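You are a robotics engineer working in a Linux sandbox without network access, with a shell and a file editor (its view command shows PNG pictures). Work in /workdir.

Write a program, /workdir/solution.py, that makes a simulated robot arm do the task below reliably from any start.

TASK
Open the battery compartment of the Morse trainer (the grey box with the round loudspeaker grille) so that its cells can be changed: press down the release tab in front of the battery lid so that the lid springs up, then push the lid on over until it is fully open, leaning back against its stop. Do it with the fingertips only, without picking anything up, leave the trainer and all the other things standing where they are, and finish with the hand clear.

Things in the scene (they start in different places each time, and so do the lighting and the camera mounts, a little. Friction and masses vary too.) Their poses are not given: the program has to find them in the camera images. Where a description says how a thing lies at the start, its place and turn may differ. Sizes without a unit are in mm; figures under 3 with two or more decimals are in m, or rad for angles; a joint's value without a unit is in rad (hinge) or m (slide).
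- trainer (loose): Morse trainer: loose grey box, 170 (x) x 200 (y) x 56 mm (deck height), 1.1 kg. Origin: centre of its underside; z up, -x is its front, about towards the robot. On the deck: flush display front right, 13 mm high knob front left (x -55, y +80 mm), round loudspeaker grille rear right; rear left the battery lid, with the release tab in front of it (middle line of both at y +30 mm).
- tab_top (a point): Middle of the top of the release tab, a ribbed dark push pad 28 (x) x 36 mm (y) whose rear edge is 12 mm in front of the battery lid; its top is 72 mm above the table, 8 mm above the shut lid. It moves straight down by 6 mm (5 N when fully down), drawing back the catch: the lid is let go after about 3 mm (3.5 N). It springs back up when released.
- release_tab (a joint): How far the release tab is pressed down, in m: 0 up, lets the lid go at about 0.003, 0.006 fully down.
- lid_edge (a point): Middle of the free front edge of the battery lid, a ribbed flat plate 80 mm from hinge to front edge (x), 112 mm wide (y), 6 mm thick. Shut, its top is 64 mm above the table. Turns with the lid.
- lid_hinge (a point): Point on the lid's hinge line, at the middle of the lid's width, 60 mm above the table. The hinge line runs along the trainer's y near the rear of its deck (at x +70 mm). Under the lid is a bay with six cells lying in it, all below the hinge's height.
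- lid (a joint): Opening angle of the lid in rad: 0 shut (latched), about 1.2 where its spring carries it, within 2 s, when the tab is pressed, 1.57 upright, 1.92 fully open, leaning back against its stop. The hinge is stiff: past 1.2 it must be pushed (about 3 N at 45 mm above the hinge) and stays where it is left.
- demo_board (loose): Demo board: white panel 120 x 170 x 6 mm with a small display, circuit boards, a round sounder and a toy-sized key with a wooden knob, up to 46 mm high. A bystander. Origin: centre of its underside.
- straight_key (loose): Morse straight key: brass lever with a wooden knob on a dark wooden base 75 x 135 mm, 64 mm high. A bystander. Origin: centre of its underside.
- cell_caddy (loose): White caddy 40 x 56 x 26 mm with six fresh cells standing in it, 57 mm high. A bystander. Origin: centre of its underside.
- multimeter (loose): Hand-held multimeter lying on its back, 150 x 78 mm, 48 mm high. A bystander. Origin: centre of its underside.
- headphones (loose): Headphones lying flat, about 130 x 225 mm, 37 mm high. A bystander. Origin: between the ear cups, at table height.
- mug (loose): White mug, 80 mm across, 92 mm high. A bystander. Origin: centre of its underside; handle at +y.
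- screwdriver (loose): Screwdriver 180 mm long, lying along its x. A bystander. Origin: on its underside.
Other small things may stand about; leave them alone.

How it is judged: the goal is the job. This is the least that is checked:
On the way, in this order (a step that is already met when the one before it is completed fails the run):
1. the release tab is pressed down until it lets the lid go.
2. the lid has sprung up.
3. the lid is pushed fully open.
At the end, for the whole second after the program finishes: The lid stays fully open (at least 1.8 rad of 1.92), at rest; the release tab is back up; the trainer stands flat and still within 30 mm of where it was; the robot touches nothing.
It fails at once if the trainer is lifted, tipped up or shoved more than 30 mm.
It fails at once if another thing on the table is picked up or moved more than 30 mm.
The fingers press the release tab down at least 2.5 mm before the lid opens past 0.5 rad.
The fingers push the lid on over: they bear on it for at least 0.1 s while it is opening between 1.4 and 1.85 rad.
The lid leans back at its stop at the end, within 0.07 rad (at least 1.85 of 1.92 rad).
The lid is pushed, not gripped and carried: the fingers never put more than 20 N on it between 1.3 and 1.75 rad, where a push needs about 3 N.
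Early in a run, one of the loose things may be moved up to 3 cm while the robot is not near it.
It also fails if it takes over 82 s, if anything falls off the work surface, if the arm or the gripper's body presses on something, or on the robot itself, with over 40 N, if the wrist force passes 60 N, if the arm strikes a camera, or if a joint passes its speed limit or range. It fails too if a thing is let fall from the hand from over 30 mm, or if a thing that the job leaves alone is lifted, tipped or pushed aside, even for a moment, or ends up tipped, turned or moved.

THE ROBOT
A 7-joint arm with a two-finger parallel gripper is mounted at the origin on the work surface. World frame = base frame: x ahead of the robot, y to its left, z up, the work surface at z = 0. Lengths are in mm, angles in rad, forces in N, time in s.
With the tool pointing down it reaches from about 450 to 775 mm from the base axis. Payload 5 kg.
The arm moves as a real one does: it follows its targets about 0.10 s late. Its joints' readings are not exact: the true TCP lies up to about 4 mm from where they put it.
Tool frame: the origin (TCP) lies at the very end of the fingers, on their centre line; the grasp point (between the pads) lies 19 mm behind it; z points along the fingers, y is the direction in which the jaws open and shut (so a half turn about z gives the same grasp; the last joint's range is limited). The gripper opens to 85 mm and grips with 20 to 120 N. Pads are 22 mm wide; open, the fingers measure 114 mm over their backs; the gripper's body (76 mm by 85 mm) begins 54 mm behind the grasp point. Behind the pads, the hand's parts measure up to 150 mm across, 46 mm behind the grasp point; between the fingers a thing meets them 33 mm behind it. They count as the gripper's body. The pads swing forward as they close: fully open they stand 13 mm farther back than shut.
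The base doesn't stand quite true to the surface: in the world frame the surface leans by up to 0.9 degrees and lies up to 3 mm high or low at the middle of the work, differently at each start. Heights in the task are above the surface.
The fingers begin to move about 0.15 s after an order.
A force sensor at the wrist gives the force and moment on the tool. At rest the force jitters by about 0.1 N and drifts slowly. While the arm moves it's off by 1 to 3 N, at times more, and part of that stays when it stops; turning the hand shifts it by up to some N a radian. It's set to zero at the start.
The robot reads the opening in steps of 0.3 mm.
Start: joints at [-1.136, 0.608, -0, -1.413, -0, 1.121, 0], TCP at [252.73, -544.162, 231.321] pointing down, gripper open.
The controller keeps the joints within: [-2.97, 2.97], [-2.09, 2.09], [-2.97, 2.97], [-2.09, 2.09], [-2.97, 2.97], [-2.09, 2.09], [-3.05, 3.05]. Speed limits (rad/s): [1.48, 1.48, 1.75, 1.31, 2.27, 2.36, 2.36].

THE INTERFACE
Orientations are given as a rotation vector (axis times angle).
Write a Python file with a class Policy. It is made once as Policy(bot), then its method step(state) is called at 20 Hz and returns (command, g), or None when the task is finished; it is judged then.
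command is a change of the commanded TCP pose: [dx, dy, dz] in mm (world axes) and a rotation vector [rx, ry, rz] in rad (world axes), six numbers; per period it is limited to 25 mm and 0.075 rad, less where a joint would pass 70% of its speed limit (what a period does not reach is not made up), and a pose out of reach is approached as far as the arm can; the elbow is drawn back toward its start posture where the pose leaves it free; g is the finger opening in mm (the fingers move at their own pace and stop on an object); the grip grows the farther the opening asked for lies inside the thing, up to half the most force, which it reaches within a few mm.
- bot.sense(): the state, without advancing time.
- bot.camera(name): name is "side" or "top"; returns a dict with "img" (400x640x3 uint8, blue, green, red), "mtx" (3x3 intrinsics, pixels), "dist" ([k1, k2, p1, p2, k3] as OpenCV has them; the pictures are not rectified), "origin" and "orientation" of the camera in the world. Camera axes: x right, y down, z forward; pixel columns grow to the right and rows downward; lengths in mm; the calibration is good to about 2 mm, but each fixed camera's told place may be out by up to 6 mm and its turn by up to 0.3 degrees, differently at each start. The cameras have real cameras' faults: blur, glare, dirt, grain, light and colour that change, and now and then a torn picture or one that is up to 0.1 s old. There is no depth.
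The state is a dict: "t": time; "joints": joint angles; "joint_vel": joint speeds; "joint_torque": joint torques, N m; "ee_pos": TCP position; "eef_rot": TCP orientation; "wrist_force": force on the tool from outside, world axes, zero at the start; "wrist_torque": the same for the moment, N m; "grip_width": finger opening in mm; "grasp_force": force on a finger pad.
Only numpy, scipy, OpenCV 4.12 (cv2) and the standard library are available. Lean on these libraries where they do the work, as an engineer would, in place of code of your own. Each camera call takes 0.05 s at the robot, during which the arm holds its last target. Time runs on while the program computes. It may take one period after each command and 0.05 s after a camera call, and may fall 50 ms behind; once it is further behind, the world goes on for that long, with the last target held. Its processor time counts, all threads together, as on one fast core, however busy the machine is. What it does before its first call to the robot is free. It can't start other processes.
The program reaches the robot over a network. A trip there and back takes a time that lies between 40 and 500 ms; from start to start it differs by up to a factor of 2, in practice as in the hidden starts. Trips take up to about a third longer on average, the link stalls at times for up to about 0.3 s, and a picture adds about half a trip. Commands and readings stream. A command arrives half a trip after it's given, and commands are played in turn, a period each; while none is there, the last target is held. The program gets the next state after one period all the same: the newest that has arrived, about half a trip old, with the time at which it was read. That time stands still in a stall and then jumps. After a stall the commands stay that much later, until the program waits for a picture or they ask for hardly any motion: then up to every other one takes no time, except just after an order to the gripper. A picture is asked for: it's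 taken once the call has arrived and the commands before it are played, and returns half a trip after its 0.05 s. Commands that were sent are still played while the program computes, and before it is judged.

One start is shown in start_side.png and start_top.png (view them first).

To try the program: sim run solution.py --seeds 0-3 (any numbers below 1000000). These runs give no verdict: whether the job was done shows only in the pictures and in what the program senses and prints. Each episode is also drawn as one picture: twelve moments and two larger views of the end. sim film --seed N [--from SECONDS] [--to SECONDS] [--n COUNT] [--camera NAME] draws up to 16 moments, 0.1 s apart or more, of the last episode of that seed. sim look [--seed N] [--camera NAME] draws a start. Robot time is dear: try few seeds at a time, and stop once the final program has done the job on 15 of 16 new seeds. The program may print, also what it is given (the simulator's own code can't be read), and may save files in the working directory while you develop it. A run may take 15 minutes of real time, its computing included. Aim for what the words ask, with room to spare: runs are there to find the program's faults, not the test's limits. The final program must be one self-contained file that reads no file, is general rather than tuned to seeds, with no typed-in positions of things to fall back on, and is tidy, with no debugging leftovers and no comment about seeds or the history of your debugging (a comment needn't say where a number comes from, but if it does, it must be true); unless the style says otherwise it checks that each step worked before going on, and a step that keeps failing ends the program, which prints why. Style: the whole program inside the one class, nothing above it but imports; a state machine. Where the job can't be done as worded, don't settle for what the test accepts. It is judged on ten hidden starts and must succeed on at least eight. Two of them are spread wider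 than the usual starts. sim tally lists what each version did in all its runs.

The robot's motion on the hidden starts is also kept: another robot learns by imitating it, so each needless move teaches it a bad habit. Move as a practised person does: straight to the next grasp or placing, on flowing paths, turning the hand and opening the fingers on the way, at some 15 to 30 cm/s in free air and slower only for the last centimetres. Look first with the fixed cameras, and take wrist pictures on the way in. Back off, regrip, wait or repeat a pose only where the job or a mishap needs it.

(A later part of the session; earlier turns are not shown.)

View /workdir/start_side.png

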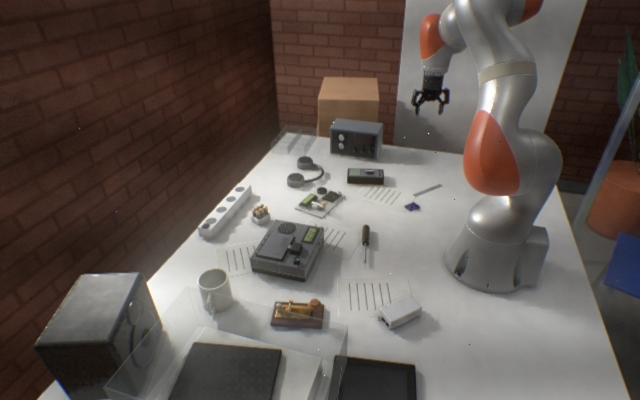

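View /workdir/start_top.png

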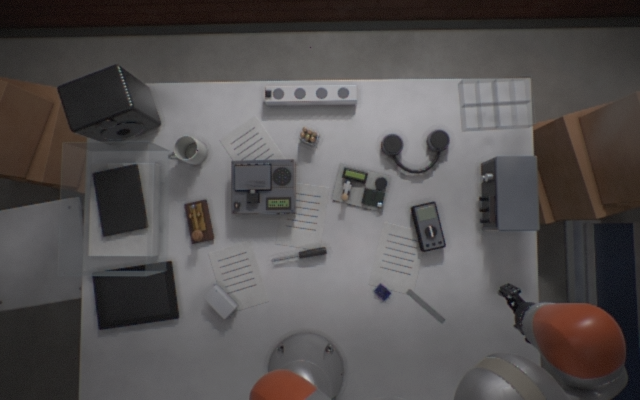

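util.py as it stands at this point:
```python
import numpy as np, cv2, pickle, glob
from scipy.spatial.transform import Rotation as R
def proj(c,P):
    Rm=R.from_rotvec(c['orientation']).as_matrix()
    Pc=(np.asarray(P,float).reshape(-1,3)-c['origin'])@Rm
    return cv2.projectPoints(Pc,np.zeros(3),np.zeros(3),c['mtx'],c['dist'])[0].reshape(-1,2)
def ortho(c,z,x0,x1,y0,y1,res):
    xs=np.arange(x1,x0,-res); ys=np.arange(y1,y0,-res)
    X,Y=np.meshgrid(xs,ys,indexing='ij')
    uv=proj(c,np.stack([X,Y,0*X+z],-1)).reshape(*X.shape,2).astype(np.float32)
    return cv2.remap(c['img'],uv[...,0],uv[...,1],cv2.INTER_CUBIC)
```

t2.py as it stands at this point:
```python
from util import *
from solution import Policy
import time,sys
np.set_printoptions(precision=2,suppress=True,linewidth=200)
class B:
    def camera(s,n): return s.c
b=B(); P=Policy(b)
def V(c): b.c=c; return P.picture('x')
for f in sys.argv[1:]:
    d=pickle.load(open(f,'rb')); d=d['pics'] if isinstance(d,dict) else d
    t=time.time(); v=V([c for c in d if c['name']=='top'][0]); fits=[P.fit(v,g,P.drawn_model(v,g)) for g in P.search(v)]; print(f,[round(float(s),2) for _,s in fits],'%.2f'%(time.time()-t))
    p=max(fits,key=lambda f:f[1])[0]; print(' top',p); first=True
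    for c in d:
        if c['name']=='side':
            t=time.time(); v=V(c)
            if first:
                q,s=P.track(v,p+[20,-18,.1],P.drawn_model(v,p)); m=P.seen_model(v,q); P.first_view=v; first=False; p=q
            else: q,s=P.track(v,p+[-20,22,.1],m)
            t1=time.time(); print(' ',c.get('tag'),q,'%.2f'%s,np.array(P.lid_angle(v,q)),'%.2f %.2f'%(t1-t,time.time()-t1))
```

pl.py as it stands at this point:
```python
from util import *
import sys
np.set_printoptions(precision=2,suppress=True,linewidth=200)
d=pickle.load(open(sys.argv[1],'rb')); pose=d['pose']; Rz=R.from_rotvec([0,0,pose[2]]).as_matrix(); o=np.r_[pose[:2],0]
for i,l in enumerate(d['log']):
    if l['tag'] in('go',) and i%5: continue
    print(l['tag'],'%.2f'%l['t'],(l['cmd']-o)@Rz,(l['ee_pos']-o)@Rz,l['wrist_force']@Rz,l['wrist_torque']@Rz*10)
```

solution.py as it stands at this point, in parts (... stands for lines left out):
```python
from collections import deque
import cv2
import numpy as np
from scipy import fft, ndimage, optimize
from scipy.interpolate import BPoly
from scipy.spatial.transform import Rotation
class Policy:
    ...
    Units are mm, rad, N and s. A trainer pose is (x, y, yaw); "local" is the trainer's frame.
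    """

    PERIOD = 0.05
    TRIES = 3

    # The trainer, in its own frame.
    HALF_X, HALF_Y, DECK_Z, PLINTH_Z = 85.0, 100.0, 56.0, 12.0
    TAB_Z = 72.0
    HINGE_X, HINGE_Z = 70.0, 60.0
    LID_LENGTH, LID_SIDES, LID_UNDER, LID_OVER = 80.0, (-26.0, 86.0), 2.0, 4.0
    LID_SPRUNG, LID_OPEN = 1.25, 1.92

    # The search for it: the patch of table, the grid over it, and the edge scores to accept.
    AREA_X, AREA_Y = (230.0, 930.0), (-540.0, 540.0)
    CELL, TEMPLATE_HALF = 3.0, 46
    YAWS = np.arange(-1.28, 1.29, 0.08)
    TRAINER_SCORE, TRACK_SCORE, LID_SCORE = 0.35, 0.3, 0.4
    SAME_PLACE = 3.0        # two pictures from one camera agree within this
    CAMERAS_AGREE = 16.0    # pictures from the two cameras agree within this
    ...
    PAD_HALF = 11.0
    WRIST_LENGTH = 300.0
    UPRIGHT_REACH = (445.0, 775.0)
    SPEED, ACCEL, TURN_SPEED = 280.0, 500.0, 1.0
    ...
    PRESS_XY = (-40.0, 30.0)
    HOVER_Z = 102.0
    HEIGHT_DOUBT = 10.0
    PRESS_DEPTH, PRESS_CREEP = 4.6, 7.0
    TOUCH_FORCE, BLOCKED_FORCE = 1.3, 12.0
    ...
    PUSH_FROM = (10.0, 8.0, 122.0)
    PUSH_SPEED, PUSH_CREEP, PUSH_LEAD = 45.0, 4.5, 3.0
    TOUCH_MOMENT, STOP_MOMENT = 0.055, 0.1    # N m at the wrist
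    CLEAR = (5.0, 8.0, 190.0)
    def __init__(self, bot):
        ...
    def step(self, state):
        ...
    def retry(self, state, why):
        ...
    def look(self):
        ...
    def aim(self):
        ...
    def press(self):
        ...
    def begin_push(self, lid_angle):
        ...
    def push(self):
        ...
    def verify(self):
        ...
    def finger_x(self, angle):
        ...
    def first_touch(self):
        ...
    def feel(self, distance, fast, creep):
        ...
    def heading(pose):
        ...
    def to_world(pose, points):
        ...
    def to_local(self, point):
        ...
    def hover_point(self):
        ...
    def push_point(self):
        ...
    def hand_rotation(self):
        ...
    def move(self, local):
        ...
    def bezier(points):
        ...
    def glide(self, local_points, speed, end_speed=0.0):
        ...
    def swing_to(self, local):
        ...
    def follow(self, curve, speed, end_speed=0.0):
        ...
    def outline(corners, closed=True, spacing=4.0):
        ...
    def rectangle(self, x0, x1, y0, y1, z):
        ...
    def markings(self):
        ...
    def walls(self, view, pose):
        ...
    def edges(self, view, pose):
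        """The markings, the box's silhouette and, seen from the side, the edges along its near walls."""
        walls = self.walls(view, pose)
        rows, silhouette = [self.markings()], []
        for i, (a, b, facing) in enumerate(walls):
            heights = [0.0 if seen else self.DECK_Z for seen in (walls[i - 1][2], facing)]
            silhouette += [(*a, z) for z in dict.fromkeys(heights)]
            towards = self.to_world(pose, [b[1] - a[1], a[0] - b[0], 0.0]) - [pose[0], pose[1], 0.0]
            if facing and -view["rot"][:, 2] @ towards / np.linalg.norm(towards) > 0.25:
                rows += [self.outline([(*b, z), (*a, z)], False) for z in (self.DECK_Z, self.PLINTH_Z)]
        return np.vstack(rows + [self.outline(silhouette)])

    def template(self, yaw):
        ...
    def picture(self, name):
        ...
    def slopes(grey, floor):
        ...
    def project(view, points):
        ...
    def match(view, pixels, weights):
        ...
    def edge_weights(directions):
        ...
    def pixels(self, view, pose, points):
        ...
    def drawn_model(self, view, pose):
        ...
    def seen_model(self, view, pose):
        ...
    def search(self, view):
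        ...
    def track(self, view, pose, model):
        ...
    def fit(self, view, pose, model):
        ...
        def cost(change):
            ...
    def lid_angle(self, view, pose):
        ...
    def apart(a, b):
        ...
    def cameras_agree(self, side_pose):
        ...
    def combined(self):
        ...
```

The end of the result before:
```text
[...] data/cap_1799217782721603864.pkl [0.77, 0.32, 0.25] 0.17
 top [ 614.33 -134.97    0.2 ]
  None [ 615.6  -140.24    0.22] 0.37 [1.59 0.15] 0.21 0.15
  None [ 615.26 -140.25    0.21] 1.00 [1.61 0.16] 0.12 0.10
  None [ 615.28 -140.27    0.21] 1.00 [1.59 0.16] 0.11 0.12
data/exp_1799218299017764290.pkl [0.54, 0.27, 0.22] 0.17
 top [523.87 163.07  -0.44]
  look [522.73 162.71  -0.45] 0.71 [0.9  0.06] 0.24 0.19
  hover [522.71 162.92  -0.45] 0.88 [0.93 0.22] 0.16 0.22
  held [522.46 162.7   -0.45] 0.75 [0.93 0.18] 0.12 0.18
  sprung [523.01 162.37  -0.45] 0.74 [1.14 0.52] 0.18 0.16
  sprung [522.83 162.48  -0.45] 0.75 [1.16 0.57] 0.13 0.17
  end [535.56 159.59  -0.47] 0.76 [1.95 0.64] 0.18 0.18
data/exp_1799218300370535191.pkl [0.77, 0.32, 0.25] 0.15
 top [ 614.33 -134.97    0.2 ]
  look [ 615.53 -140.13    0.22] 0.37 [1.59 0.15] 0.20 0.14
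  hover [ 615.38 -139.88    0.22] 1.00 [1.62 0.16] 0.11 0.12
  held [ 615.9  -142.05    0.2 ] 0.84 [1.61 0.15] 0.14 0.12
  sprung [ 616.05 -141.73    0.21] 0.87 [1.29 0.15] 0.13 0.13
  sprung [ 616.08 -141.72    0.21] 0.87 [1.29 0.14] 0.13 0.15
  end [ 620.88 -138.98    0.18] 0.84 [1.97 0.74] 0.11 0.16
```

```bash
cd /workdir; cat > t3.py <<'E'
from util import *
from solution import Policy
np.set_printoptions(precision=2,suppress=True,linewidth=250)
class B:
    def camera(s,n): return s.c
b=B(); P=Policy(b)
def V(c): b.c=c; return P.picture('x')
poses=[[562.3,-88.6,.16],[521.7,165.7,-.421],[472.8,155.3,-.299],[613.5,-132,.22]]
zs=np.arange(-6,66,3); print(zs*1.)
for f,p in zip(sorted(glob.glob('data/cap*')),poses):
    v=V(pickle.load(open(f,'rb'))[1]); p=np.array(p); o=[]
    for z in zs:
        e=P.outline([(-85,100,z),(85,100,z)],False); a,c=P.pixels(v,p,[e[:,:3],e[:,:3]+e[:,3:]]); o.append(P.match(v,a[None],P.edge_weights(c-a))[0])
    print(np.array(o))
E
python3 t3.py
```

```text
[-6. -3.  0.  3.  6.  9. 12. 15. 18. 21. 24. 27. 30. 33. 36. 39. 42. 45. 48. 51. 54. 57. 60. 63.]
[-0.87 -0.93 -0.96 -0.95 -0.84 -0.4   0.32  0.79  0.9   0.9   0.8   0.52  0.21  0.07  0.07  0.1   0.13  0.27  0.48  0.64  0.58  0.12 -0.36 -0.56]
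[-0.79 -0.91 -0.96 -0.97 -0.97 -0.89 -0.48  0.29  0.74  0.82  0.76  0.55  0.23 -0.03 -0.13 -0.14 -0.08  0.04  0.22  0.36  0.37  0.17 -0.19 -0.47]
[-0.85 -0.94 -0.98 -0.98 -0.97 -0.76  0.01  0.74  0.9   0.87  0.68  0.24 -0.11 -0.18 -0.13 -0.08 -0.02  0.12  0.37  0.61  0.73  0.69  0.37 -0.19]
[-0.43 -0.55 -0.72 -0.86 -0.92 -0.92 -0.86 -0.51  0.28  0.73  0.8   0.78  0.63  0.32  0.08 -0.01 -0.02 -0.01  0.06  0.28  0.55  0.7   0.71  0.47]
```

```bash
cd /workdir; python3 - <<'E'
s=open('solution.py').read()
s=s.replace("HALF_X, HALF_Y, DECK_Z, PLINTH_Z = 85.0, 100.0, 56.0, 12.0","HALF_X, HALF_Y, DECK_Z = 85.0, 100.0, 56.0\n    WALL_EDGES_Z = (19.0, 54.0)    # where the dark plinth and the wall end, as the pictures show them")
s=s.replace("for z in (self.DECK_Z, self.PLINTH_Z)]","for z in self.WALL_EDGES_Z]")
open('solution.py','w').write(s)
E
OMP_NUM_THREADS=1 python3 t2.py data/cap* data/exp* | grep -v -e held -e sprung
cat > tail.txt <<'E'


_Base = Policy
class Policy(_Base):
    def __init__(s,bot):
        super().__init__(bot); s.log=[]; s.pics=[]
        import time; s.id=time.time_ns()
    def picture(s,n):
        v=super().picture(n); s.pics.append({**{k:v[k] for k in('img','mtx','dist','origin','orientation')},'name':n,'tag':s.state}); return v
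    def track(s,*a):
        r=super().track(*a); print(' ',s.state,'t=%.1f side'%s.now['t'],r[0].round(2),'%.2f'%r[1],'top',s.top_pose.round(2)); return r
    def lid_angle(s,*a):
        r=super().lid_angle(*a); print('  lid %.2f score %.2f'%r, 'moved %.1f'%np.linalg.norm((s.side_poses[-1]-s.side_poses[-2])[:2])); return r
    def push(s):
        super().push()
        if s.state!='push':
            x=s.felt[-1][0]; print('  lift %.1f touch %s stop felt %s at %.1f pred %.1f nominal %.1f lead %.1f M'%(s.lift,s.touch_x and round(s.touch_x,1),s.at_stop,x,s.stop_x,s.finger_x(1.92),s.to_local(s.pos)[0]-x),np.round([m for _,m in s.felt[-4:]],2))
    def step(s,st):
        r=super().step(st); s.log.append(dict(st,cmd=s.pos,tag=s.state+('~' if s.path else '')))
        if r is None:
            import pickle; pickle.dump(dict(log=s.log,pics=s.pics,pose=s.pose),open('/workdir/data/run_%d.pkl'%s.id,'wb')); print('  id',s.id)
        return r
E
cat solution.py tail.txt > dev.py; sim run dev.py --seeds 0-3
```

```text
data/cap_1799217778928726383.pkl [0.7, 0.24, 0.27] 0.60
 top [557.86 -91.86   0.17]
  None [561.95 -87.67   0.16] 0.77 [1.35 0.13] 0.22 0.16
  None [561.91 -87.54   0.16] 1.00 [1.35 0.12] 0.13 0.17
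  None [562.06 -87.64   0.16] 1.00 [1.35 0.13] 0.12 0.15
data/cap_1799217779780445748.pkl [0.54, 0.27, 0.22] 0.19
 top [523.87 163.07  -0.44]
  None [522.29 165.22  -0.43] 0.82 [0.9  0.12] 0.26 0.14
  None [522.29 165.32  -0.43] 1.00 [0.9  0.13] 0.14 0.17
  None [522.23 165.38  -0.43] 1.00 [0.9  0.13] 0.10 0.19
data/cap_1799217781585813678.pkl [0.76, 0.27, 0.3] 0.16
 top [469.37 154.36  -0.3 ]
  None [473.22 154.87  -0.3 ] 0.84 [0.95 0.2 ] 0.21 0.13
  None [473.11 155.08  -0.31] 1.00 [0.95 0.2 ] 0.13 0.16
  None [473.13 154.98  -0.31] 1.00 [0.95 0.2 ] 0.12 0.15
data/cap_1799217782721603864.pkl [0.77, 0.32, 0.25] 0.14
 top [ 614.33 -134.97    0.2 ]
  None [ 614.38 -135.41    0.22] 0.45 [1.59 0.16] 0.14 0.06
  None [ 614.02 -135.75    0.22] 1.00 [1.61 0.16] 0.09 0.09
  None [ 614.02 -135.75    0.22] 1.00 [1.61 0.16] 0.09 0.08
data/exp_1799218299017764290.pkl [0.54, 0.27, 0.22] 0.13
 top [523.87 163.07  -0.44]
  look [522.31 165.25  -0.43] 0.82 [0.9  0.12] 0.21 0.12
  hover [522.22 165.31  -0.43] 0.91 [0.95 0.24] 0.10 0.10
  end [535.06 162.36  -0.45] 0.81 [1.89 0.82] 0.10 0.16
data/exp_1799218300370535191.pkl [0.77, 0.32, 0.25] 0.19
 top [ 614.33 -134.97    0.2 ]
  look [ 614.54 -135.58    0.22] 0.45 [1.59 0.16] 0.20 0.12
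  hover [ 614.59 -135.82    0.22] 1.00 [1.62 0.17] 0.09 0.17
  end [ 620.08 -134.87    0.19] 0.85 [1.97 0.81] 0.12 0.16
seed 0: ran (15.88 s, 0.12 s of it while the program computed)
  peaks (forces smoothed over 0.04 s; joint_speed as a share of its limit): {'wrist_N': 4.64, 'joint_speed': 0.32}
  printed:
      look t=0.0 side [ 5.2219e+02  1.6532e+02 -4.3000e-01] 0.82 top [ 5.2381e+02  1.6315e+02 -4.4000e-01]
      aim t=4.9 side [ 5.2225e+02  1.6555e+02 -4.3000e-01] 0.90 top [ 5.2381e+02  1.6315e+02 -4.4000e-01]
      lift 5.6 touch 30.1 stop felt True at 79.4 pred 78.3 nominal 79.6 lead 2.6 M [0.34 0.35 0.35 0.83]
      verify t=13.7 side [ 5.2319e+02  1.6503e+02 -4.3000e-01] 0.80 top [ 5.2381e+02  1.6315e+02 -4.4000e-01]
      lid 1.89 score 0.93 moved 1.1
    The lid is fully open.
      id 1799218749089493254
seed 1: ran (16.56 s, 0.1 s of it while the program computed)
  peaks (forces smoothed over 0.04 s; joint_speed as a share of its limit): {'wrist_N': 4.29, 'joint_speed': 0.37}
  printed:
      look t=0.0 side [ 6.1459e+02 -1.3562e+02  2.2000e-01] 0.45 top [ 6.1428e+02 -1.3494e+02  2.0000e-01]
      aim t=3.9 side [ 6.1456e+02 -1.3600e+02  2.2000e-01] 1.00 top [ 6.1428e+02 -1.3494e+02  2.0000e-01]
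      lift 0.1 touch 35.2 stop felt True at 85.3 pred 82.1 nominal 79.6 lead 2.7 M [0.32 0.32 0.32 0.49]
      verify t=14.3 side [ 6.1615e+02 -1.3672e+02  2.0000e-01] 0.86 top [ 6.1428e+02 -1.3494e+02  2.0000e-01]
      lid 1.98 score 0.78 moved 1.7
    The lid is fully open.
      id 1799218749371240128
seed 2: ran (15.84 s, 0.11 s of it while the program computed)
  peaks (forces smoothed over 0.04 s; joint_speed as a share of its limit): {'wrist_N': 5.08, 'joint_speed': 0.33}
  printed:
      look t=0.0 side [ 4.7316e+02  1.5509e+02 -3.0000e-01] 0.84 top [ 4.6949e+02  1.5433e+02 -3.0000e-01]
      aim t=4.8 side [ 4.7298e+02  1.5529e+02 -3.0000e-01] 0.88 top [ 4.6949e+02  1.5433e+02 -3.0000e-01]
      lift 2.5 touch 25.4 stop felt True at 75.2 pred 74.8 nominal 79.6 lead 2.5 M [0.34 0.33 0.34 0.58]
      verify t=13.7 side [ 4.7490e+02  1.5472e+02 -3.1000e-01] 0.81 top [ 4.6949e+02  1.5433e+02 -3.0000e-01]
      lid 1.91 score 0.93 moved 2.0
    The lid is fully open.
      id 1799218749193251442
seed 3: ran (15.27 s, 0.13 s of it while the program computed)
  peaks (forces smoothed over 0.04 s; joint_speed as a share of its limit): {'wrist_N': 4.12, 'joint_speed': 0.31}
  printed:
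      look t=0.0 side [ 5.6219e+02 -8.7760e+01  1.6000e-01] 0.77 top [ 5.5792e+02 -9.2000e+01  1.6000e-01]
      aim t=3.7 side [ 5.6203e+02 -8.7660e+01  1.6000e-01] 0.96 top [ 5.5792e+02 -9.2000e+01  1.6000e-01]
      lift -1.8 touch 30.6 stop felt True at 79.3 pred 78.7 nominal 79.6 lead 2.2 M [0.34 0.34 0.34 0.64]
      verify t=13.3 side [ 5.6431e+02 -8.7490e+01  1.5000e-01] 0.85 top [ 5.5792e+02 -9.2000e+01  1.6000e-01]
      lid 1.85 score 0.83 moved 2.3
    The lid is fully open.
      id 1799218748756155725
seed 0 drawn, picture: /workdir/pics/film_12_0.png
seed 1 drawn, picture: /workdir/pics/film_12_1.png
seed 2 drawn, picture: /workdir/pics/film_12_2.png
seed 3 drawn, picture: /workdir/pics/film_12_3.png
4 run
```

View /workdir/pics/film_12_3.png

```bash
cd /workdir; sed -i "s/if l\['tag'\] in('go',) and i%5/if l['tag'] in('aim~',) and i%4/" pl.py; python3 pl.py data/run_1799218748756155725.pkl | cut -c1-125
```

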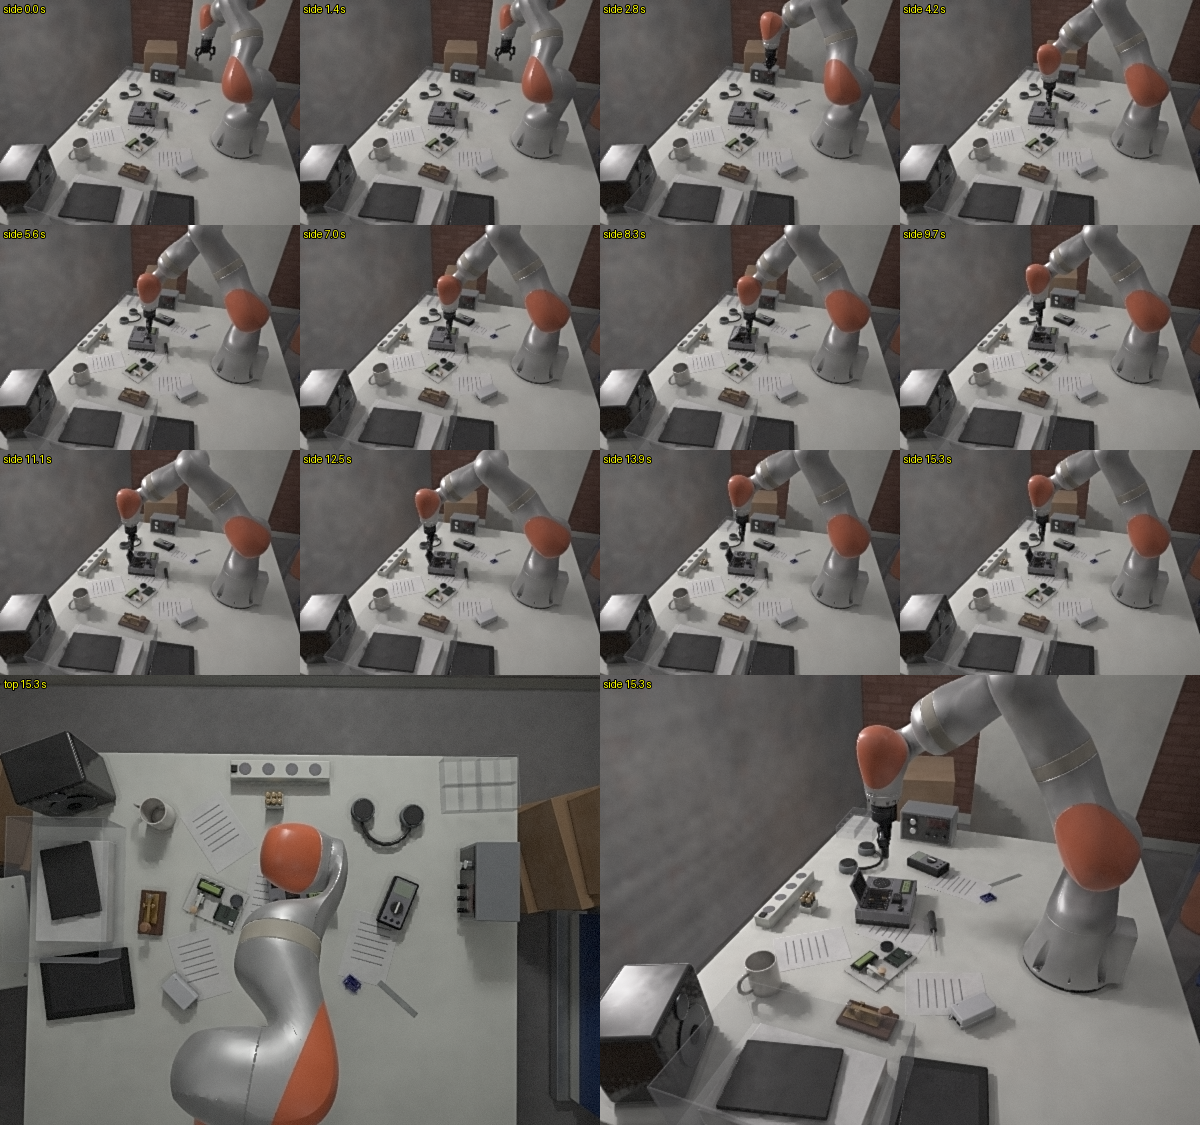

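```text
aim~ 0.00 [-374.95 -397.19  231.32] [-376.5  -397.86  231.32] [0. 0. 0.] [-0.02 -0.02 -0.03]
aim~ 1.19 [-362.28 -391.55  231.28] [-376.5  -397.87  231.32] [-0.02  0.15  0.05] [ 0.04  0.04 -0.02]
aim~ 1.38 [-331.29 -376.21  230.96] [-376.15 -397.72  231.3 ] [-0.72 -0.31  0.12] [-0.15  0.34 -0.02]
aim~ 1.59 [-286.06 -349.48  229.76] [-366.79 -393.58  231.28] [-1.56 -1.16  0.57] [-0.2   0.61 -0.04]
aim~ 1.79 [-240.99 -316.83  227.5 ] [-340.19 -380.8   231.05] [2.38 0.12 0.16] [ 0.49 -1.07  0.06]
aim~ 1.98 [-199.33 -280.    224.07] [-303.38 -360.35  230.27] [ 0.11 -0.78  0.05] [-0.24  0.18 -0.05]
aim~ 2.17 [-161.55 -239.34  219.28] [-263.47 -333.97  228.76] [-2.13 -0.97 -0.61] [-0.75  0.95 -0.01]
aim~ 2.39 [-128.1  -195.28  212.82] [-219.51 -298.79  225.92] [-0.98 -0.01  1.46] [-0.07 -0.05 -0.05]
aim~ 2.60 [ -99.38 -148.34  204.19] [-178.2  -258.31  221.61] [ 0.15 -0.18 -1.04] [-0.09 -0.09  0.01]
aim~ 2.79 [-75.78 -99.25 192.56] [-144.11 -217.55  216.21] [ 0.16 -0.84  0.08] [-0.1  -0.09 -0.02]
aim~ 2.98 [-57.65 -49.19 176.27] [-115.41 -175.88  209.42] [ 0.07 -0.68 -0.52] [-0.11 -0.14 -0.07]
aim~ 3.20 [-45.55  -1.88 151.86] [ -85.83 -121.83  198.17] [-0.24 -0.34 -0.07] [-0.03 -0.15 -0.03]
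aim~ 3.38 [-40.78  24.71 123.41] [-66.68 -76.19 185.58] [-0.69 -0.64  0.01] [-0.04 -0.09  0.  ]
aim~ 3.59 [-40.01  29.93 104.5 ] [-50.67 -24.59 164.85] [-0.07  0.75  0.97] [ 0.24 -0.19  0.05]
aim 3.69 [-40.  30. 102.] [-45.57  -2.47 151.53] [0.73 1.59 0.5 ] [ 0.72 -0.19 -0.01]
press 3.74 [-40.    30.   101.38] [-43.78   6.59 144.49] [0.36 1.45 0.83] [ 0.77 -0.2  -0.01]
press 4.35 [-40.    30.   100.12] [-40.02  29.99 102.  ] [-0.44  0.02 -0.07] [-0.05  0.04 -0.01]
press 4.40 [-40.    30.    98.25] [-40.02  30.02 102.  ] [-0.2   0.04  0.12] [-0.01  0.07  0.01]
press 4.47 [-40.    30.    95.75] [-40.01  30.   102.  ] [-0.26  0.12 -0.08] [ 0.01  0.12 -0.01]
press 4.50 [-40.    30.    93.13] [-40.03  30.01 101.98] [-0.35  0.04 -0.06] [-0.02  0.04  0.  ]
press 4.52 [-40.    30.    90.84] [-40.02  30.01 102.  ] [-0.36  0.12 -0.26] [-0.04  0.02  0.03]
press 4.57 [-40.    30.    88.83] [-40.02  29.99 102.  ] [-0.3   0.15  0.1 ] [-0.04  0.05 -0.05]
press 4.65 [-40.    30.    87.09] [-40.02  30.01 102.  ] [-0.28  0.04  0.02] [0.   0.03 0.02]
press 4.70 [-40.    30.    85.63] [-40.02  29.96 101.92] [-0.27  0.06  0.47] [-0.08  0.1  -0.03]
press 4.77 [-40.    30.    84.44] [-39.99  29.97 101.4 ] [-0.39  0.13  0.22] [-0.04  0.08 -0.02]
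press 4.83 [-40.    30.    83.51] [-39.96  29.95 100.27] [-0.28  0.34  0.39] [0.03 0.07 0.04]
press 4.88 [-40.    30.    82.82] [-39.95  29.98  98.61] [-0.01  0.49  0.16] [-0.    0.08  0.02]
press 4.92 [-40.    30.    82.37] [-39.96  29.97  96.78] [-0.34  0.22 -0.13] [-0.03  0.08  0.03]
press 4.95 [-40.    30.    82.02] [-39.98  29.99  95.18] [-0.76  0.26 -0.2 ] [-0.01  0.06 -0.03]
press 4.97 [-40.    30.    81.67] [-39.99  29.98  93.98] [-0.42  0.21 -0.33] [-0.03  0.06 -0.01]
press 5.03 [-40.    30.    81.32] [-40.    30.    91.66] [ 0.17 -0.15 -0.53] [-0.11  0.01  0.05]
press 5.10 [-40.    30.    80.97] [-40.05  29.98  88.95] [-0.25 -0.32 -0.03] [-0.06  0.06  0.06]
press 5.15 [-40.    30.    80.62] [-40.02  30.01  87.4 ] [-0.09  0.01 -0.23] [-0.    0.07 -0.03]
press 5.21 [-40.    30.    80.27] [-40.03  29.99  85.74] [-0.49 -0.14 -0.48] [-0.02  0.09  0.02]
press 5.26 [-40.    30.    79.92] [-40.03  30.01  84.54] [-0.03 -0.21 -0.23] [0.01 0.03 0.01]
press 5.31 [-40.    30.    79.57] [-40.03  30.01  83.6 ] [-0.07 -0.07 -0.46] [-0.03  0.05 -0.01]
press 5.36 [-40.    30.    79.22] [-40.02  30.04  82.93] [-0.09  0.04 -0.17] [-0.03  0.03 -0.02]
press 5.42 [-40.    30.    78.87] [-40.07  30.    82.28] [-0.3   0.15 -0.07] [-0.03  0.04  0.03]
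press 5.47 [-40.    30.    78.52] [-40.04  30.01  81.89] [-0.31  0.03 -0.38] [0.05 0.08 0.02]
press 5.53 [-40.    30.    78.17] [-40.04  30.03  81.53] [-0.09 -0.04 -0.17] [0.   0.04 0.01]
press 5.57 [-40.    30.    77.82] [-40.03  30.    81.24] [-0.09  0.03 -0.1 ] [ 0.04  0.03 -0.03]
press 5.62 [-40.    30.    77.47] [-40.04  30.    80.89] [-0.11  0.04 -0.15] [-0.05  0.07 -0.04]
press 5.66 [-40.    30.    77.12] [-40.03  30.    80.6 ] [-0.22 -0.02 -0.13] [-0.05  0.08 -0.03]
press 5.70 [-40.    30.    76.77] [-40.    29.99  80.35] [-0.27  0.2   0.02] [ 0.01  0.1  -0.04]
press 5.75 [-40.    30.    76.42] [-40.    29.98  80.  ] [-0.03  0.12  0.11] [-0.01  0.    0.04]
press 5.82 [-40.    30.    76.07] [-40.02  29.98  79.52] [ 0.03 -0.05 -0.05] [-0.03  0.06 -0.06]
press 5.85 [-40.    30.    75.72] [-40.01  30.01  79.28] [-0.14  0.08 -0.19] [ 0.01  0.06 -0.03]
press 5.88 [-40.    30.    75.37] [-40.01  29.99  79.05] [-0.23  0.35 -0.16] [ 0.02  0.07 -0.02]
press 5.94 [-40.    30.    75.02] [-40.02  29.99  78.64] [-0.09  0.16 -0.18] [-0.08  0.07  0.04]
press 5.99 [-40.    30.    74.67] [-40.04  29.98  78.26] [-0.36  0.17 -0.14] [-0.    0.05 -0.03]
press 6.05 [-40.    30.    74.32] [-40.01  29.99  77.87] [-0.32 -0.01  0.09] [ 0.02  0.08 -0.05]
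press 6.10 [-40.    30.    73.97] [-40.01  29.99  77.53] [-0.2  -0.02 -0.06] [ 0.06  0.07 -0.  ]
press 6.15 [-40.    30.    73.62] [-40.01  30.    77.18] [-0.28  0.13 -0.22] [0.05 0.09 0.07]
press 6.20 [-40.    30.    73.27] [-40.02  29.98  76.83] [-0.25 -0.04  0.09] [0.02 0.1  0.01]
press 6.26 [-40.    30.    72.92] [-40.01  29.98  76.42] [-0.11  0.25 -0.01] [-0.05  0.13 -0.02]
press 6.30 [-40.    30.    72.57] [-40.01  30.    76.14] [-0.29 -0.04  0.1 ] [-0.03  0.05  0.03]
press 6.35 [-40.    30.    72.22] [-40.    29.99  75.79] [-0.17  0.33 -0.24] [-0.03  0.04 -0.04]
press 6.42 [-40.    30.    71.87] [-40.01  30.    75.3 ] [-0.12  0.12 -0.22] [-0.03  0.08 -0.01]
press 6.46 [-40.    30.    71.52] [-40.02  29.98  75.01] [-0.13  0.01 -0.06] [-0.03  0.07  0.01]
press 6.51 [-40.    30.    71.17] [-40.01  30.    74.67] [-0.23  0.    0.15] [0.02 0.06 0.03]
press 6.56 [-40.    30.    70.82] [-40.    30.01  74.32] [-0.28  0.05  0.06] [-0.04  0.07  0.  ]
press 6.60 [-40.    30.    70.47] [-40.04  30.    74.03] [-0.25  0.15  0.28] [ 0.03  0.08 -0.  ]
press 6.64 [-40.    30.    70.12] [-40.02  30.01  73.73] [-0.26  0.25  0.08] [ 0.    0.04 -0.05]
press 6.67 [-40.    30.    69.77] [-40.01  30.02  73.49] [-0.25  0.17  0.04] [0.   0.02 0.01]
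press 6.72 [-40.    30.    69.42] [-40.05  30.    73.18] [-0.31  0.16 -0.09] [ 0.06  0.05 -0.03]
press 6.83 [-40.    30.    69.07] [-40.02  30.    72.44] [-0.37  0.06 -0.27] [-0.04  0.14  0.02]
press 6.85 [-40.    30.    68.72] [-40.02  30.02  72.27] [-0.39  0.09 -0.2 ] [ 0.01  0.03 -0.02]
press 6.90 [-40.    30.    68.37] [-40.01  29.98  71.93] [-0.26 -0.03 -0.24] [-0.02  0.05 -0.04]
press 6.92 [-40.    30.    68.02] [-40.01  29.98  71.76] [-0.23  0.08 -0.03] [ 0.05  0.04 -0.01]
press 6.97 [-40.    30.    67.67] [-40.02  29.98  71.39] [-0.27  0.17 -0.2 ] [-0.04  0.07  0.04]
press 7.04 [-40.    30.    67.32] [-40.01  30.02  70.93] [-0.34 -0.23 -0.11] [-0.04  0.11 -0.03]
press 7.12 [-40.    30.    66.97] [-40.02  29.99  70.36] [-0.24  0.   -0.41] [-0.04  0.06 -0.06]
press 7.17 [-40.    30.    66.62] [-40.    29.99  70.07] [-0.7   0.05  2.3 ] [ 0.33  0.84 -0.11]
press 7.22 [-40.    30.    66.27] [-39.98  29.99  69.7 ] [-0.54  0.31  2.41] [0.48 1.02 0.02]
press 7.28 [-40.    30.    65.92] [-39.98  29.98  69.36] [-0.84  0.28  2.5 ] [ 0.53  0.99 -0.01]
press 7.32 [-40.    30.    65.62] [-40.    29.99  69.07] [-0.89  0.29  2.52] [0.61 0.99 0.06]
press 7.32 [-40.    30.    65.62] [-40.    29.99  69.07] [-0.89  0.29  2.52] [0.61 0.99 0.06]
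press 7.42 [-40.    30.    65.62] [-39.99  30.    68.32] [-0.84  0.4   3.07] [0.73 1.01 0.03]
press 7.45 [-40.    30.    65.62] [-39.98  30.    68.13] [-0.82  0.42  3.21] [0.71 0.99 0.02]
press 7.50 [-40.    30.    65.62] [-39.99  29.97  67.8 ] [-0.63  0.28  3.27] [ 0.83  1.06 -0.01]
press 7.57 [-40.    30.    65.62] [-39.98  29.99  67.35] [-0.67  0.32  2.9 ] [0.81 0.89 0.02]
press 7.62 [-40.    30.    65.62] [-39.98  30.01  67.02] [-0.73  0.31  3.32] [0.85 0.84 0.03]
press 7.67 [-40.    30.    65.62] [-39.98  29.99  66.66] [-0.79  0.36  3.57] [0.93 0.88 0.03]
press 7.72 [-40.    30.    65.62] [-39.96  29.99  66.33] [-0.87  0.26  3.65] [ 0.89  0.84 -0.01]
push~ 7.77 [-40.    30.    66.11] [-39.97  29.98  66.01] [-0.6   0.4   3.67] [1.02 0.7  0.01]
push~ 7.80 [-40.    30.    66.85] [-39.95  30.01  65.87] [-0.69  0.19  3.71] [0.93 0.56 0.  ]
push~ 7.84 [-39.98  29.98  68.32] [-39.93  30.03  65.77] [-0.67  0.44  3.84] [ 0.99  0.68 -0.01]
push~ 7.91 [-39.93  29.94  70.41] [-39.96  30.02  65.71] [-0.63  0.43  3.91] [ 1.05  0.8  -0.01]
push~ 7.97 [-39.83  29.85  73.1 ] [-39.92  30.01  65.73] [-0.57  0.5   3.9 ] [1.07 0.82 0.03]
push~ 8.02 [-39.63  29.69  76.39] [-39.92  29.99  65.73] [-0.73  0.49  3.92] [1.11 0.84 0.03]
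push~ 8.07 [-39.29  29.4   80.25] [-39.93  30.01  65.72] [-0.66  0.47  3.93] [1.11 0.78 0.03]
push~ 8.11 [-38.72  28.93  84.69] [-39.96  30.03  65.7 ] [-0.59  0.47  3.98] [1.16 0.81 0.01]
push~ 8.16 [-37.86  28.23  89.44] [-39.93  29.99  65.73] [-0.67  0.53  3.73] [1.16 0.78 0.02]
push~ 8.19 [-36.69  27.32  94.1 ] [-39.97  30.01  65.78] [-0.77  0.26  3.67] [1.07 0.82 0.  ]
push~ 8.24 [-35.17  26.16  98.61] [-39.98  30.02  66.08] [-0.88  0.52  3.38] [1.18 1.07 0.02]
push~ 8.31 [-33.23  24.75 102.87] [-40.    30.02  67.05] [-0.89  0.5   2.92] [ 1.01  0.94 -0.03]
push~ 8.37 [-30.83  23.08 106.8 ] [-40.    29.99  68.73] [-1.09  0.37  1.98] [1.3  1.35 0.06]
push~ 8.41 [-27.96  21.19 110.27] [-39.98  30.    70.41] [-0.82 -0.06 -0.63] [ 0.16  0.38 -0.03]
push~ 8.46 [-24.62  19.15 113.21] [-39.88  29.86  72.97] [-0.3   0.05 -0.7 ] [0.06 0.15 0.01]
push~ 8.49 [-20.89  17.04 115.56] [-39.75  29.73  75.03] [-0.3  -0.11 -0.94] [ 0.04  0.19 -0.01]
push~ 8.54 [-16.83  14.97 117.33] [-39.46  29.5   78.59] [-0.24 -0.04 -0.85] [ 0.08  0.17 -0.01]
push~ 8.59 [-12.51  13.03 118.59] [-38.99  29.05  82.71] [-0.28  0.11 -0.44] [0.1  0.2  0.07]
push~ 8.66 [ -8.01  11.31 119.41] [-37.88  28.19  88.77] [-0.49  0.64 -0.21] [ 0.18  0.26 -0.06]
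push~ 8.72 [ -3.42   9.9  119.89] [-36.47  27.16  94.12] [-0.79  0.24 -0.67] [ 0.08  0.3  -0.07]
push~ 8.77 [  0.76   8.93 120.11] [-34.92  26.03  98.56] [-0.92  0.7  -0.16] [ 0.12  0.28 -0.02]
push~ 8.81 [  4.41   8.35 120.19] [-33.3   24.83 102.08] [-0.82 -0.06  0.11] [0.09 0.31 0.03]
push~ 8.87 [  7.5    8.07 120.21] [-30.51  22.91 106.63] [-1.24  0.07 -0.19] [0.13 0.34 0.03]
push 8.92 [ 10.     8.   120.22] [-27.63  21.05 110.06] [-0.59 -0.24  0.07] [ 0.03  0.31 -0.02]
push 8.93 [ 12.25   8.   120.22] [-26.57  20.39 111.08] [-0.37 -0.29  0.18] [ 0.    0.27 -0.03]
push 8.98 [ 14.5    8.   120.22] [-23.09  18.37 113.8 ] [ 0.2  -0.61  0.17] [ 0.01  0.23 -0.07]
push 9.02 [ 16.75   8.   120.22] [-20.57  16.96 115.32] [-0.21 -0.09 -0.09] [-0.03  0.18 -0.01]
push 9.07 [ 19.     8.   120.22] [-16.57  14.94 117.1 ] [-0.09  0.36  0.17] [-0.06  0.23  0.01]
push 9.18 [ 21.25   8.   120.22] [ -7.06  11.14 119.38] [ 0.   -0.52  0.59] [-0.23 -0.01 -0.  ]
push 9.22 [ 23.5    8.   120.22] [ -2.74   9.88 119.83] [ 0.07 -0.16 -0.21] [-0.18 -0.12  0.01]
push 9.26 [ 25.75   8.   120.22] [ -0.05   9.18 120.01] [-0.16 -0.13 -0.04] [-0.16 -0.18  0.01]
push 9.32 [ 28.     8.   120.22] [  4.18   8.48 120.12] [-0.17 -0.74 -0.23] [-0.14 -0.16 -0.01]
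push 9.37 [ 30.25   8.   120.22] [  7.24   8.17 120.17] [-0.26  0.03 -0.13] [-0.11 -0.07 -0.07]
push 9.43 [ 32.5    8.   120.22] [ 10.26   8.04 120.2 ] [-0.57 -0.   -0.04] [-0.03 -0.01  0.  ]
push 9.47 [ 34.75   8.   120.22] [ 12.21   7.98 120.2 ] [-0.38 -0.25  0.05] [ 0.01  0.02 -0.  ]
push 9.52 [ 37.     8.   120.22] [ 14.51   7.98 120.22] [-0.32 -0.21 -0.02] [0.01 0.04 0.01]
push 9.57 [ 39.25   8.   120.22] [ 17.19   8.03 120.23] [-0.31 -0.23  0.2 ] [ 0.01  0.17 -0.05]
push 9.62 [ 41.5    8.   120.22] [ 19.39   8.   120.2 ] [-0.4   0.02  0.03] [-0.    0.08  0.02]
push 9.68 [ 43.75   8.   120.22] [ 21.65   8.01 120.21] [-0.47 -0.4  -0.06] [-0.02  0.13  0.02]
push 9.69 [ 46.     8.   120.22] [ 22.4    7.99 120.22] [-0.43 -0.27  0.07] [0.   0.09 0.04]
push 9.74 [ 48.25   8.   120.22] [ 24.64   8.   120.21] [-0.18 -0.25  0.05] [-0.03  0.07 -0.02]
push 9.81 [ 50.5    8.   120.22] [ 27.66   8.   120.22] [-0.36 -0.01 -0.17] [ 0.03  0.09 -0.01]
push 9.85 [ 52.75   8.   120.22] [ 29.52   7.99 120.21] [-0.26 -0.29 -0.04] [-0.03  0.05  0.01]
push 9.90 [ 55.     8.   120.22] [ 31.73   7.99 120.2 ] [-1.26 -0.24  0.95] [-0.07  1.87 -0.02]
push 9.95 [ 57.25   8.   120.22] [ 33.96   7.96 120.22] [-1.25 -0.19  0.86] [-0.02  1.83 -0.08]
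push 9.99 [ 59.5    8.   120.22] [ 35.83   7.98 120.23] [-1.37 -0.1   0.07] [-0.04  1.88  0.04]
push 10.04 [ 61.75   8.   120.22] [ 38.09   7.97 120.23] [-1.25  0.39  0.41] [-0.07  1.87 -0.03]
push 10.09 [ 64.     8.   120.22] [ 40.33   7.97 120.22] [-1.21  0.1   0.62] [-0.06  1.9  -0.03]
push 10.14 [ 66.2    8.   120.22] [ 42.59   8.   120.24] [-1.64  0.18  0.66] [-0.13  1.99 -0.08]
push 10.19 [ 68.08   8.   120.22] [ 44.84   7.97 120.24] [-1.3   0.09  0.64] [-0.05  1.96 -0.06]
push 10.27 [ 69.69   8.   120.22] [ 48.22   7.96 120.23] [-1.2  -0.5   0.88] [-0.08  1.97 -0.04]
push 10.32 [ 71.03   8.   120.22] [ 50.85   7.97 120.24] [-1.77 -0.32  0.59] [-0.09  2.01 -0.04]
push 10.35 [ 72.11   8.   120.22] [ 51.95   8.01 120.21] [-1.61 -0.08  0.57] [-0.16  2.02 -0.08]
push 10.39 [ 72.92   8.   120.22] [ 53.84   7.99 120.23] [-1.36  0.32  0.62] [-0.2   2.05 -0.02]
push 10.43 [ 73.5    8.   120.22] [ 55.73   7.99 120.24] [-1.98 -0.09  0.51] [-0.19  2.14 -0.06]
push 10.48 [ 73.86   8.   120.22] [ 57.94   7.95 120.21] [-2.23 -0.15  0.95] [-0.4   3.12 -0.08]
push 10.54 [ 74.09   8.   120.22] [ 60.56   7.98 120.23] [-1.8  -0.03  1.3 ] [-0.38  3.25 -0.03]
push 10.62 [ 74.31   8.   120.22] [ 63.89   7.97 120.2 ] [-2.13 -0.64 -1.05] [-0.42  3.67 -0.05]
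push 10.66 [ 74.54   8.   120.22] [ 65.59   8.   120.15] [-2.07 -0.23 -1.74] [-0.45  3.85 -0.05]
push 10.71 [ 74.76   8.   120.22] [ 67.48   8.02 120.11] [-1.57 -0.15 -1.51] [-0.32  3.87 -0.04]
push 10.76 [ 74.99   8.   120.22] [ 69.14   8.02 120.14] [-1.78  0.01 -1.74] [-0.15  3.75 -0.03]
push 10.82 [ 75.21   8.   120.22] [ 70.68   8.01 120.09] [-1.7   0.15 -1.01] [-0.14  3.59  0.04]
push 10.87 [ 75.44   8.   120.22] [ 71.78   8.01 120.13] [-1.76 -0.04 -1.31] [-0.06  3.39 -0.06]
push 10.89 [ 75.66   8.   120.22] [ 72.24   8.   120.12] [-1.7  -0.04 -1.3 ] [ 0.01  3.38 -0.05]
push 10.94 [ 75.89   8.   120.22] [ 72.95   8.02 120.14] [-1.62 -0.14 -0.94] [ 0.01  3.19 -0.02]
push 10.99 [ 76.11   8.   120.22] [ 73.45   8.01 120.13] [-1.53  0.01 -1.05] [ 0.06  3.06 -0.03]
push 11.05 [ 76.34   8.   120.22] [ 73.81   7.97 120.13] [-1.62  0.08 -0.9 ] [ 0.01  3.05 -0.01]
push 11.08 [ 76.56   8.   120.22] [ 73.99   8.01 120.15] [-1.51  0.15 -1.18] [ 0.06  3.08 -0.02]
push 11.16 [ 76.79   8.   120.22] [ 74.32   8.   120.14] [-1.67  0.08 -1.1 ] [-0.04  3.11 -0.05]
push 11.22 [ 77.01   8.   120.22] [ 74.61   8.01 120.14] [-1.76  0.02 -1.02] [ 0.04  3.14 -0.04]
push 11.27 [ 77.24   8.   120.22] [ 74.83   8.01 120.14] [-1.86 -0.01 -1.08] [0.07 3.18 0.03]
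push 11.32 [ 77.46   8.   120.22] [ 75.05   8.02 120.14] [-2.04 -0.01 -1.17] [ 0.05  3.2  -0.01]
push 11.33 [ 77.69   8.   120.22] [ 75.1    7.99 120.13] [-1.74  0.04 -1.09] [0.04 3.14 0.02]
push 11.38 [ 77.91   8.   120.22] [ 75.36   7.99 120.15] [-1.79  0.15 -0.95] [ 0.03  3.23 -0.01]
push 11.44 [ 78.14   8.   120.22] [ 75.62   8.02 120.14] [-1.83  0.08 -1.16] [ 0.03  3.19 -0.  ]
push 11.50 [ 78.36   8.   120.22] [ 75.87   8.   120.14] [-1.87  0.17 -1.12] [ 0.03  3.27 -0.02]
push 11.57 [ 78.59   8.   120.22] [ 76.15   8.01 120.14] [-1.99  0.17 -0.98] [ 0.02  3.19 -0.07]
push 11.62 [ 78.81   8.   120.22] [ 76.38   8.02 120.12] [-1.85 -0.05 -0.91] [ 0.02  3.27 -0.03]
push 11.68 [ 79.04   8.   120.22] [ 76.66   7.99 120.14] [-1.93 -0.07 -1.04] [ 0.04  3.31 -0.  ]
push 11.72 [ 79.26   8.   120.22] [ 76.83   8.01 120.11] [-1.87  0.23 -1.07] [0.05 3.27 0.02]
push 11.77 [ 79.49   8.   120.22] [ 77.04   7.99 120.12] [-1.91 -0.12 -1.05] [-0.04  3.32 -0.02]
push 11.81 [ 79.71   8.   120.22] [ 77.24   8.03 120.13] [-2.03  0.15 -1.26] [ 0.01  3.37 -0.04]
push 11.88 [ 79.94   8.   120.22] [ 77.54   8.01 120.13] [-1.8   0.03 -0.97] [-0.01  3.37 -0.06]
push 11.93 [ 80.16   8.   120.22] [ 77.76   8.   120.12] [-1.75  0.07 -0.98] [-0.02  3.36 -0.  ]
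push 11.97 [ 80.39   8.   120.22] [ 77.97   8.01 120.13] [-1.84  0.07 -1.19] [-0.01  3.38  0.  ]
push 12.00 [ 80.61   8.   120.22] [ 78.1    8.   120.12] [-1.68  0.13 -0.95] [-0.    3.43 -0.06]
push 12.02 [ 80.84   8.   120.22] [ 78.17   7.99 120.13] [-1.86  0.01 -1.03] [ 0.01  3.38 -0.  ]
push 12.07 [ 81.06   8.   120.22] [ 78.42   8.02 120.14] [-1.93 -0.06 -1.04] [-0.03  3.41 -0.02]
push 12.15 [ 81.29   8.   120.22] [ 78.78   7.99 120.14] [-1.89 -0.01 -0.91] [ 0.01  3.41 -0.02]
push 12.20 [ 81.51   8.   120.22] [ 79.02   8.02 120.15] [-2.08  0.01 -0.98] [-0.    3.41 -0.02]
verify~ 12.28 [ 80.97   8.   120.37] [ 79.29   8.   120.11] [-3.21  0.08 -0.97] [-0.    6.43  0.01]
verify~ 12.31 [ 79.42   8.   120.86] [ 79.36   8.03 120.09] [-3.97  0.05 -0.77] [ 0.06  8.08 -0.02]
verify~ 12.36 [ 76.85   8.   121.76] [ 79.58   8.   120.1 ] [-3.42  0.01 -0.6 ] [ 0.07  7.25 -0.04]
verify~ 12.43 [ 73.31   8.   123.2 ] [ 79.88   8.01 120.11] [-3.66 -0.18 -0.59] [-0.01  7.26 -0.07]
verify~ 12.46 [ 68.88   8.   125.34] [ 80.     7.98 120.09] [-3.67 -0.13 -0.65] [-0.04  7.25  0.02]
verify~ 12.51 [ 63.66   8.   128.3 ] [ 80.26   7.96 120.12] [-3.85  0.12 -0.55] [-0.05  7.29 -0.04]
verify~ 12.57 [ 57.74   8.   132.21] [ 80.51   7.99 120.1 ] [-3.67 -0.02 -0.43] [-0.05  7.27 -0.08]
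verify~ 12.61 [ 51.23   8.   137.18] [ 80.67   7.98 120.07] [-3.65  0.13 -0.61] [-0.03  7.33 -0.04]
verify~ 12.66 [ 44.53   8.   142.99] [ 80.92   7.99 120.11] [-3.46 -0.01 -0.52] [-0.02  7.19 -0.04]
verify~ 12.72 [ 38.15   8.   149.14] [ 80.93   8.01 120.15] [-1.92  0.06 -1.21] [-0.28  4.46  0.01]
verify~ 12.77 [ 32.05   8.   155.57] [ 80.25   7.94 120.38] [ 0.5  -0.12 -0.53] [-0.01 -0.33 -0.  ]
verify~ 12.82 [ 26.19   8.   162.22] [ 78.8    8.04 121.01] [ 0.53  0.01 -0.72] [-0.03 -0.42  0.03]
verify~ 12.88 [ 20.97   8.   168.54] [ 75.7    8.04 122.16] [ 0.65  0.05 -0.78] [-0.01 -0.38 -0.02]
verify~ 12.93 [ 16.59   8.   174.12] [ 72.03   8.04 123.81] [ 1.21  0.25 -1.43] [ 0.02 -0.36 -0.02]
verify~ 12.97 [ 12.96   8.   178.91] [ 67.48   8.02 126.16] [ 0.93  0.45 -1.15] [-0.01 -0.3  -0.01]
verify~ 12.99 [ 10.06   8.   182.87] [ 65.78   8.03 127.1 ] [ 0.75  0.25 -0.86] [ 0.05 -0.23  0.02]
verify~ 13.05 [  7.83   8.   185.97] [ 59.26   8.04 131.32] [ 0.54 -0.16 -0.97] [ 0.04 -0.18  0.01]
verify~ 13.10 [  6.25   8.   188.21] [ 53.03   7.99 135.96] [-0.03 -0.2  -1.04] [-0.   -0.09  0.03]
verify~ 13.14 [  5.36   8.   189.48] [ 47.66   8.   140.44] [ 0.05  0.11 -0.81] [0.   0.08 0.01]
verify 13.19 [  5.   8. 190.] [ 41.26   7.99 146.36] [-0.18  0.07 -1.1 ] [-0.07  0.14  0.02]
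done 13.27 [  5.   8. 190.] [ 32.1    7.99 155.86] [-1.25 -0.39 -0.86] [0.06 0.24 0.08]
```

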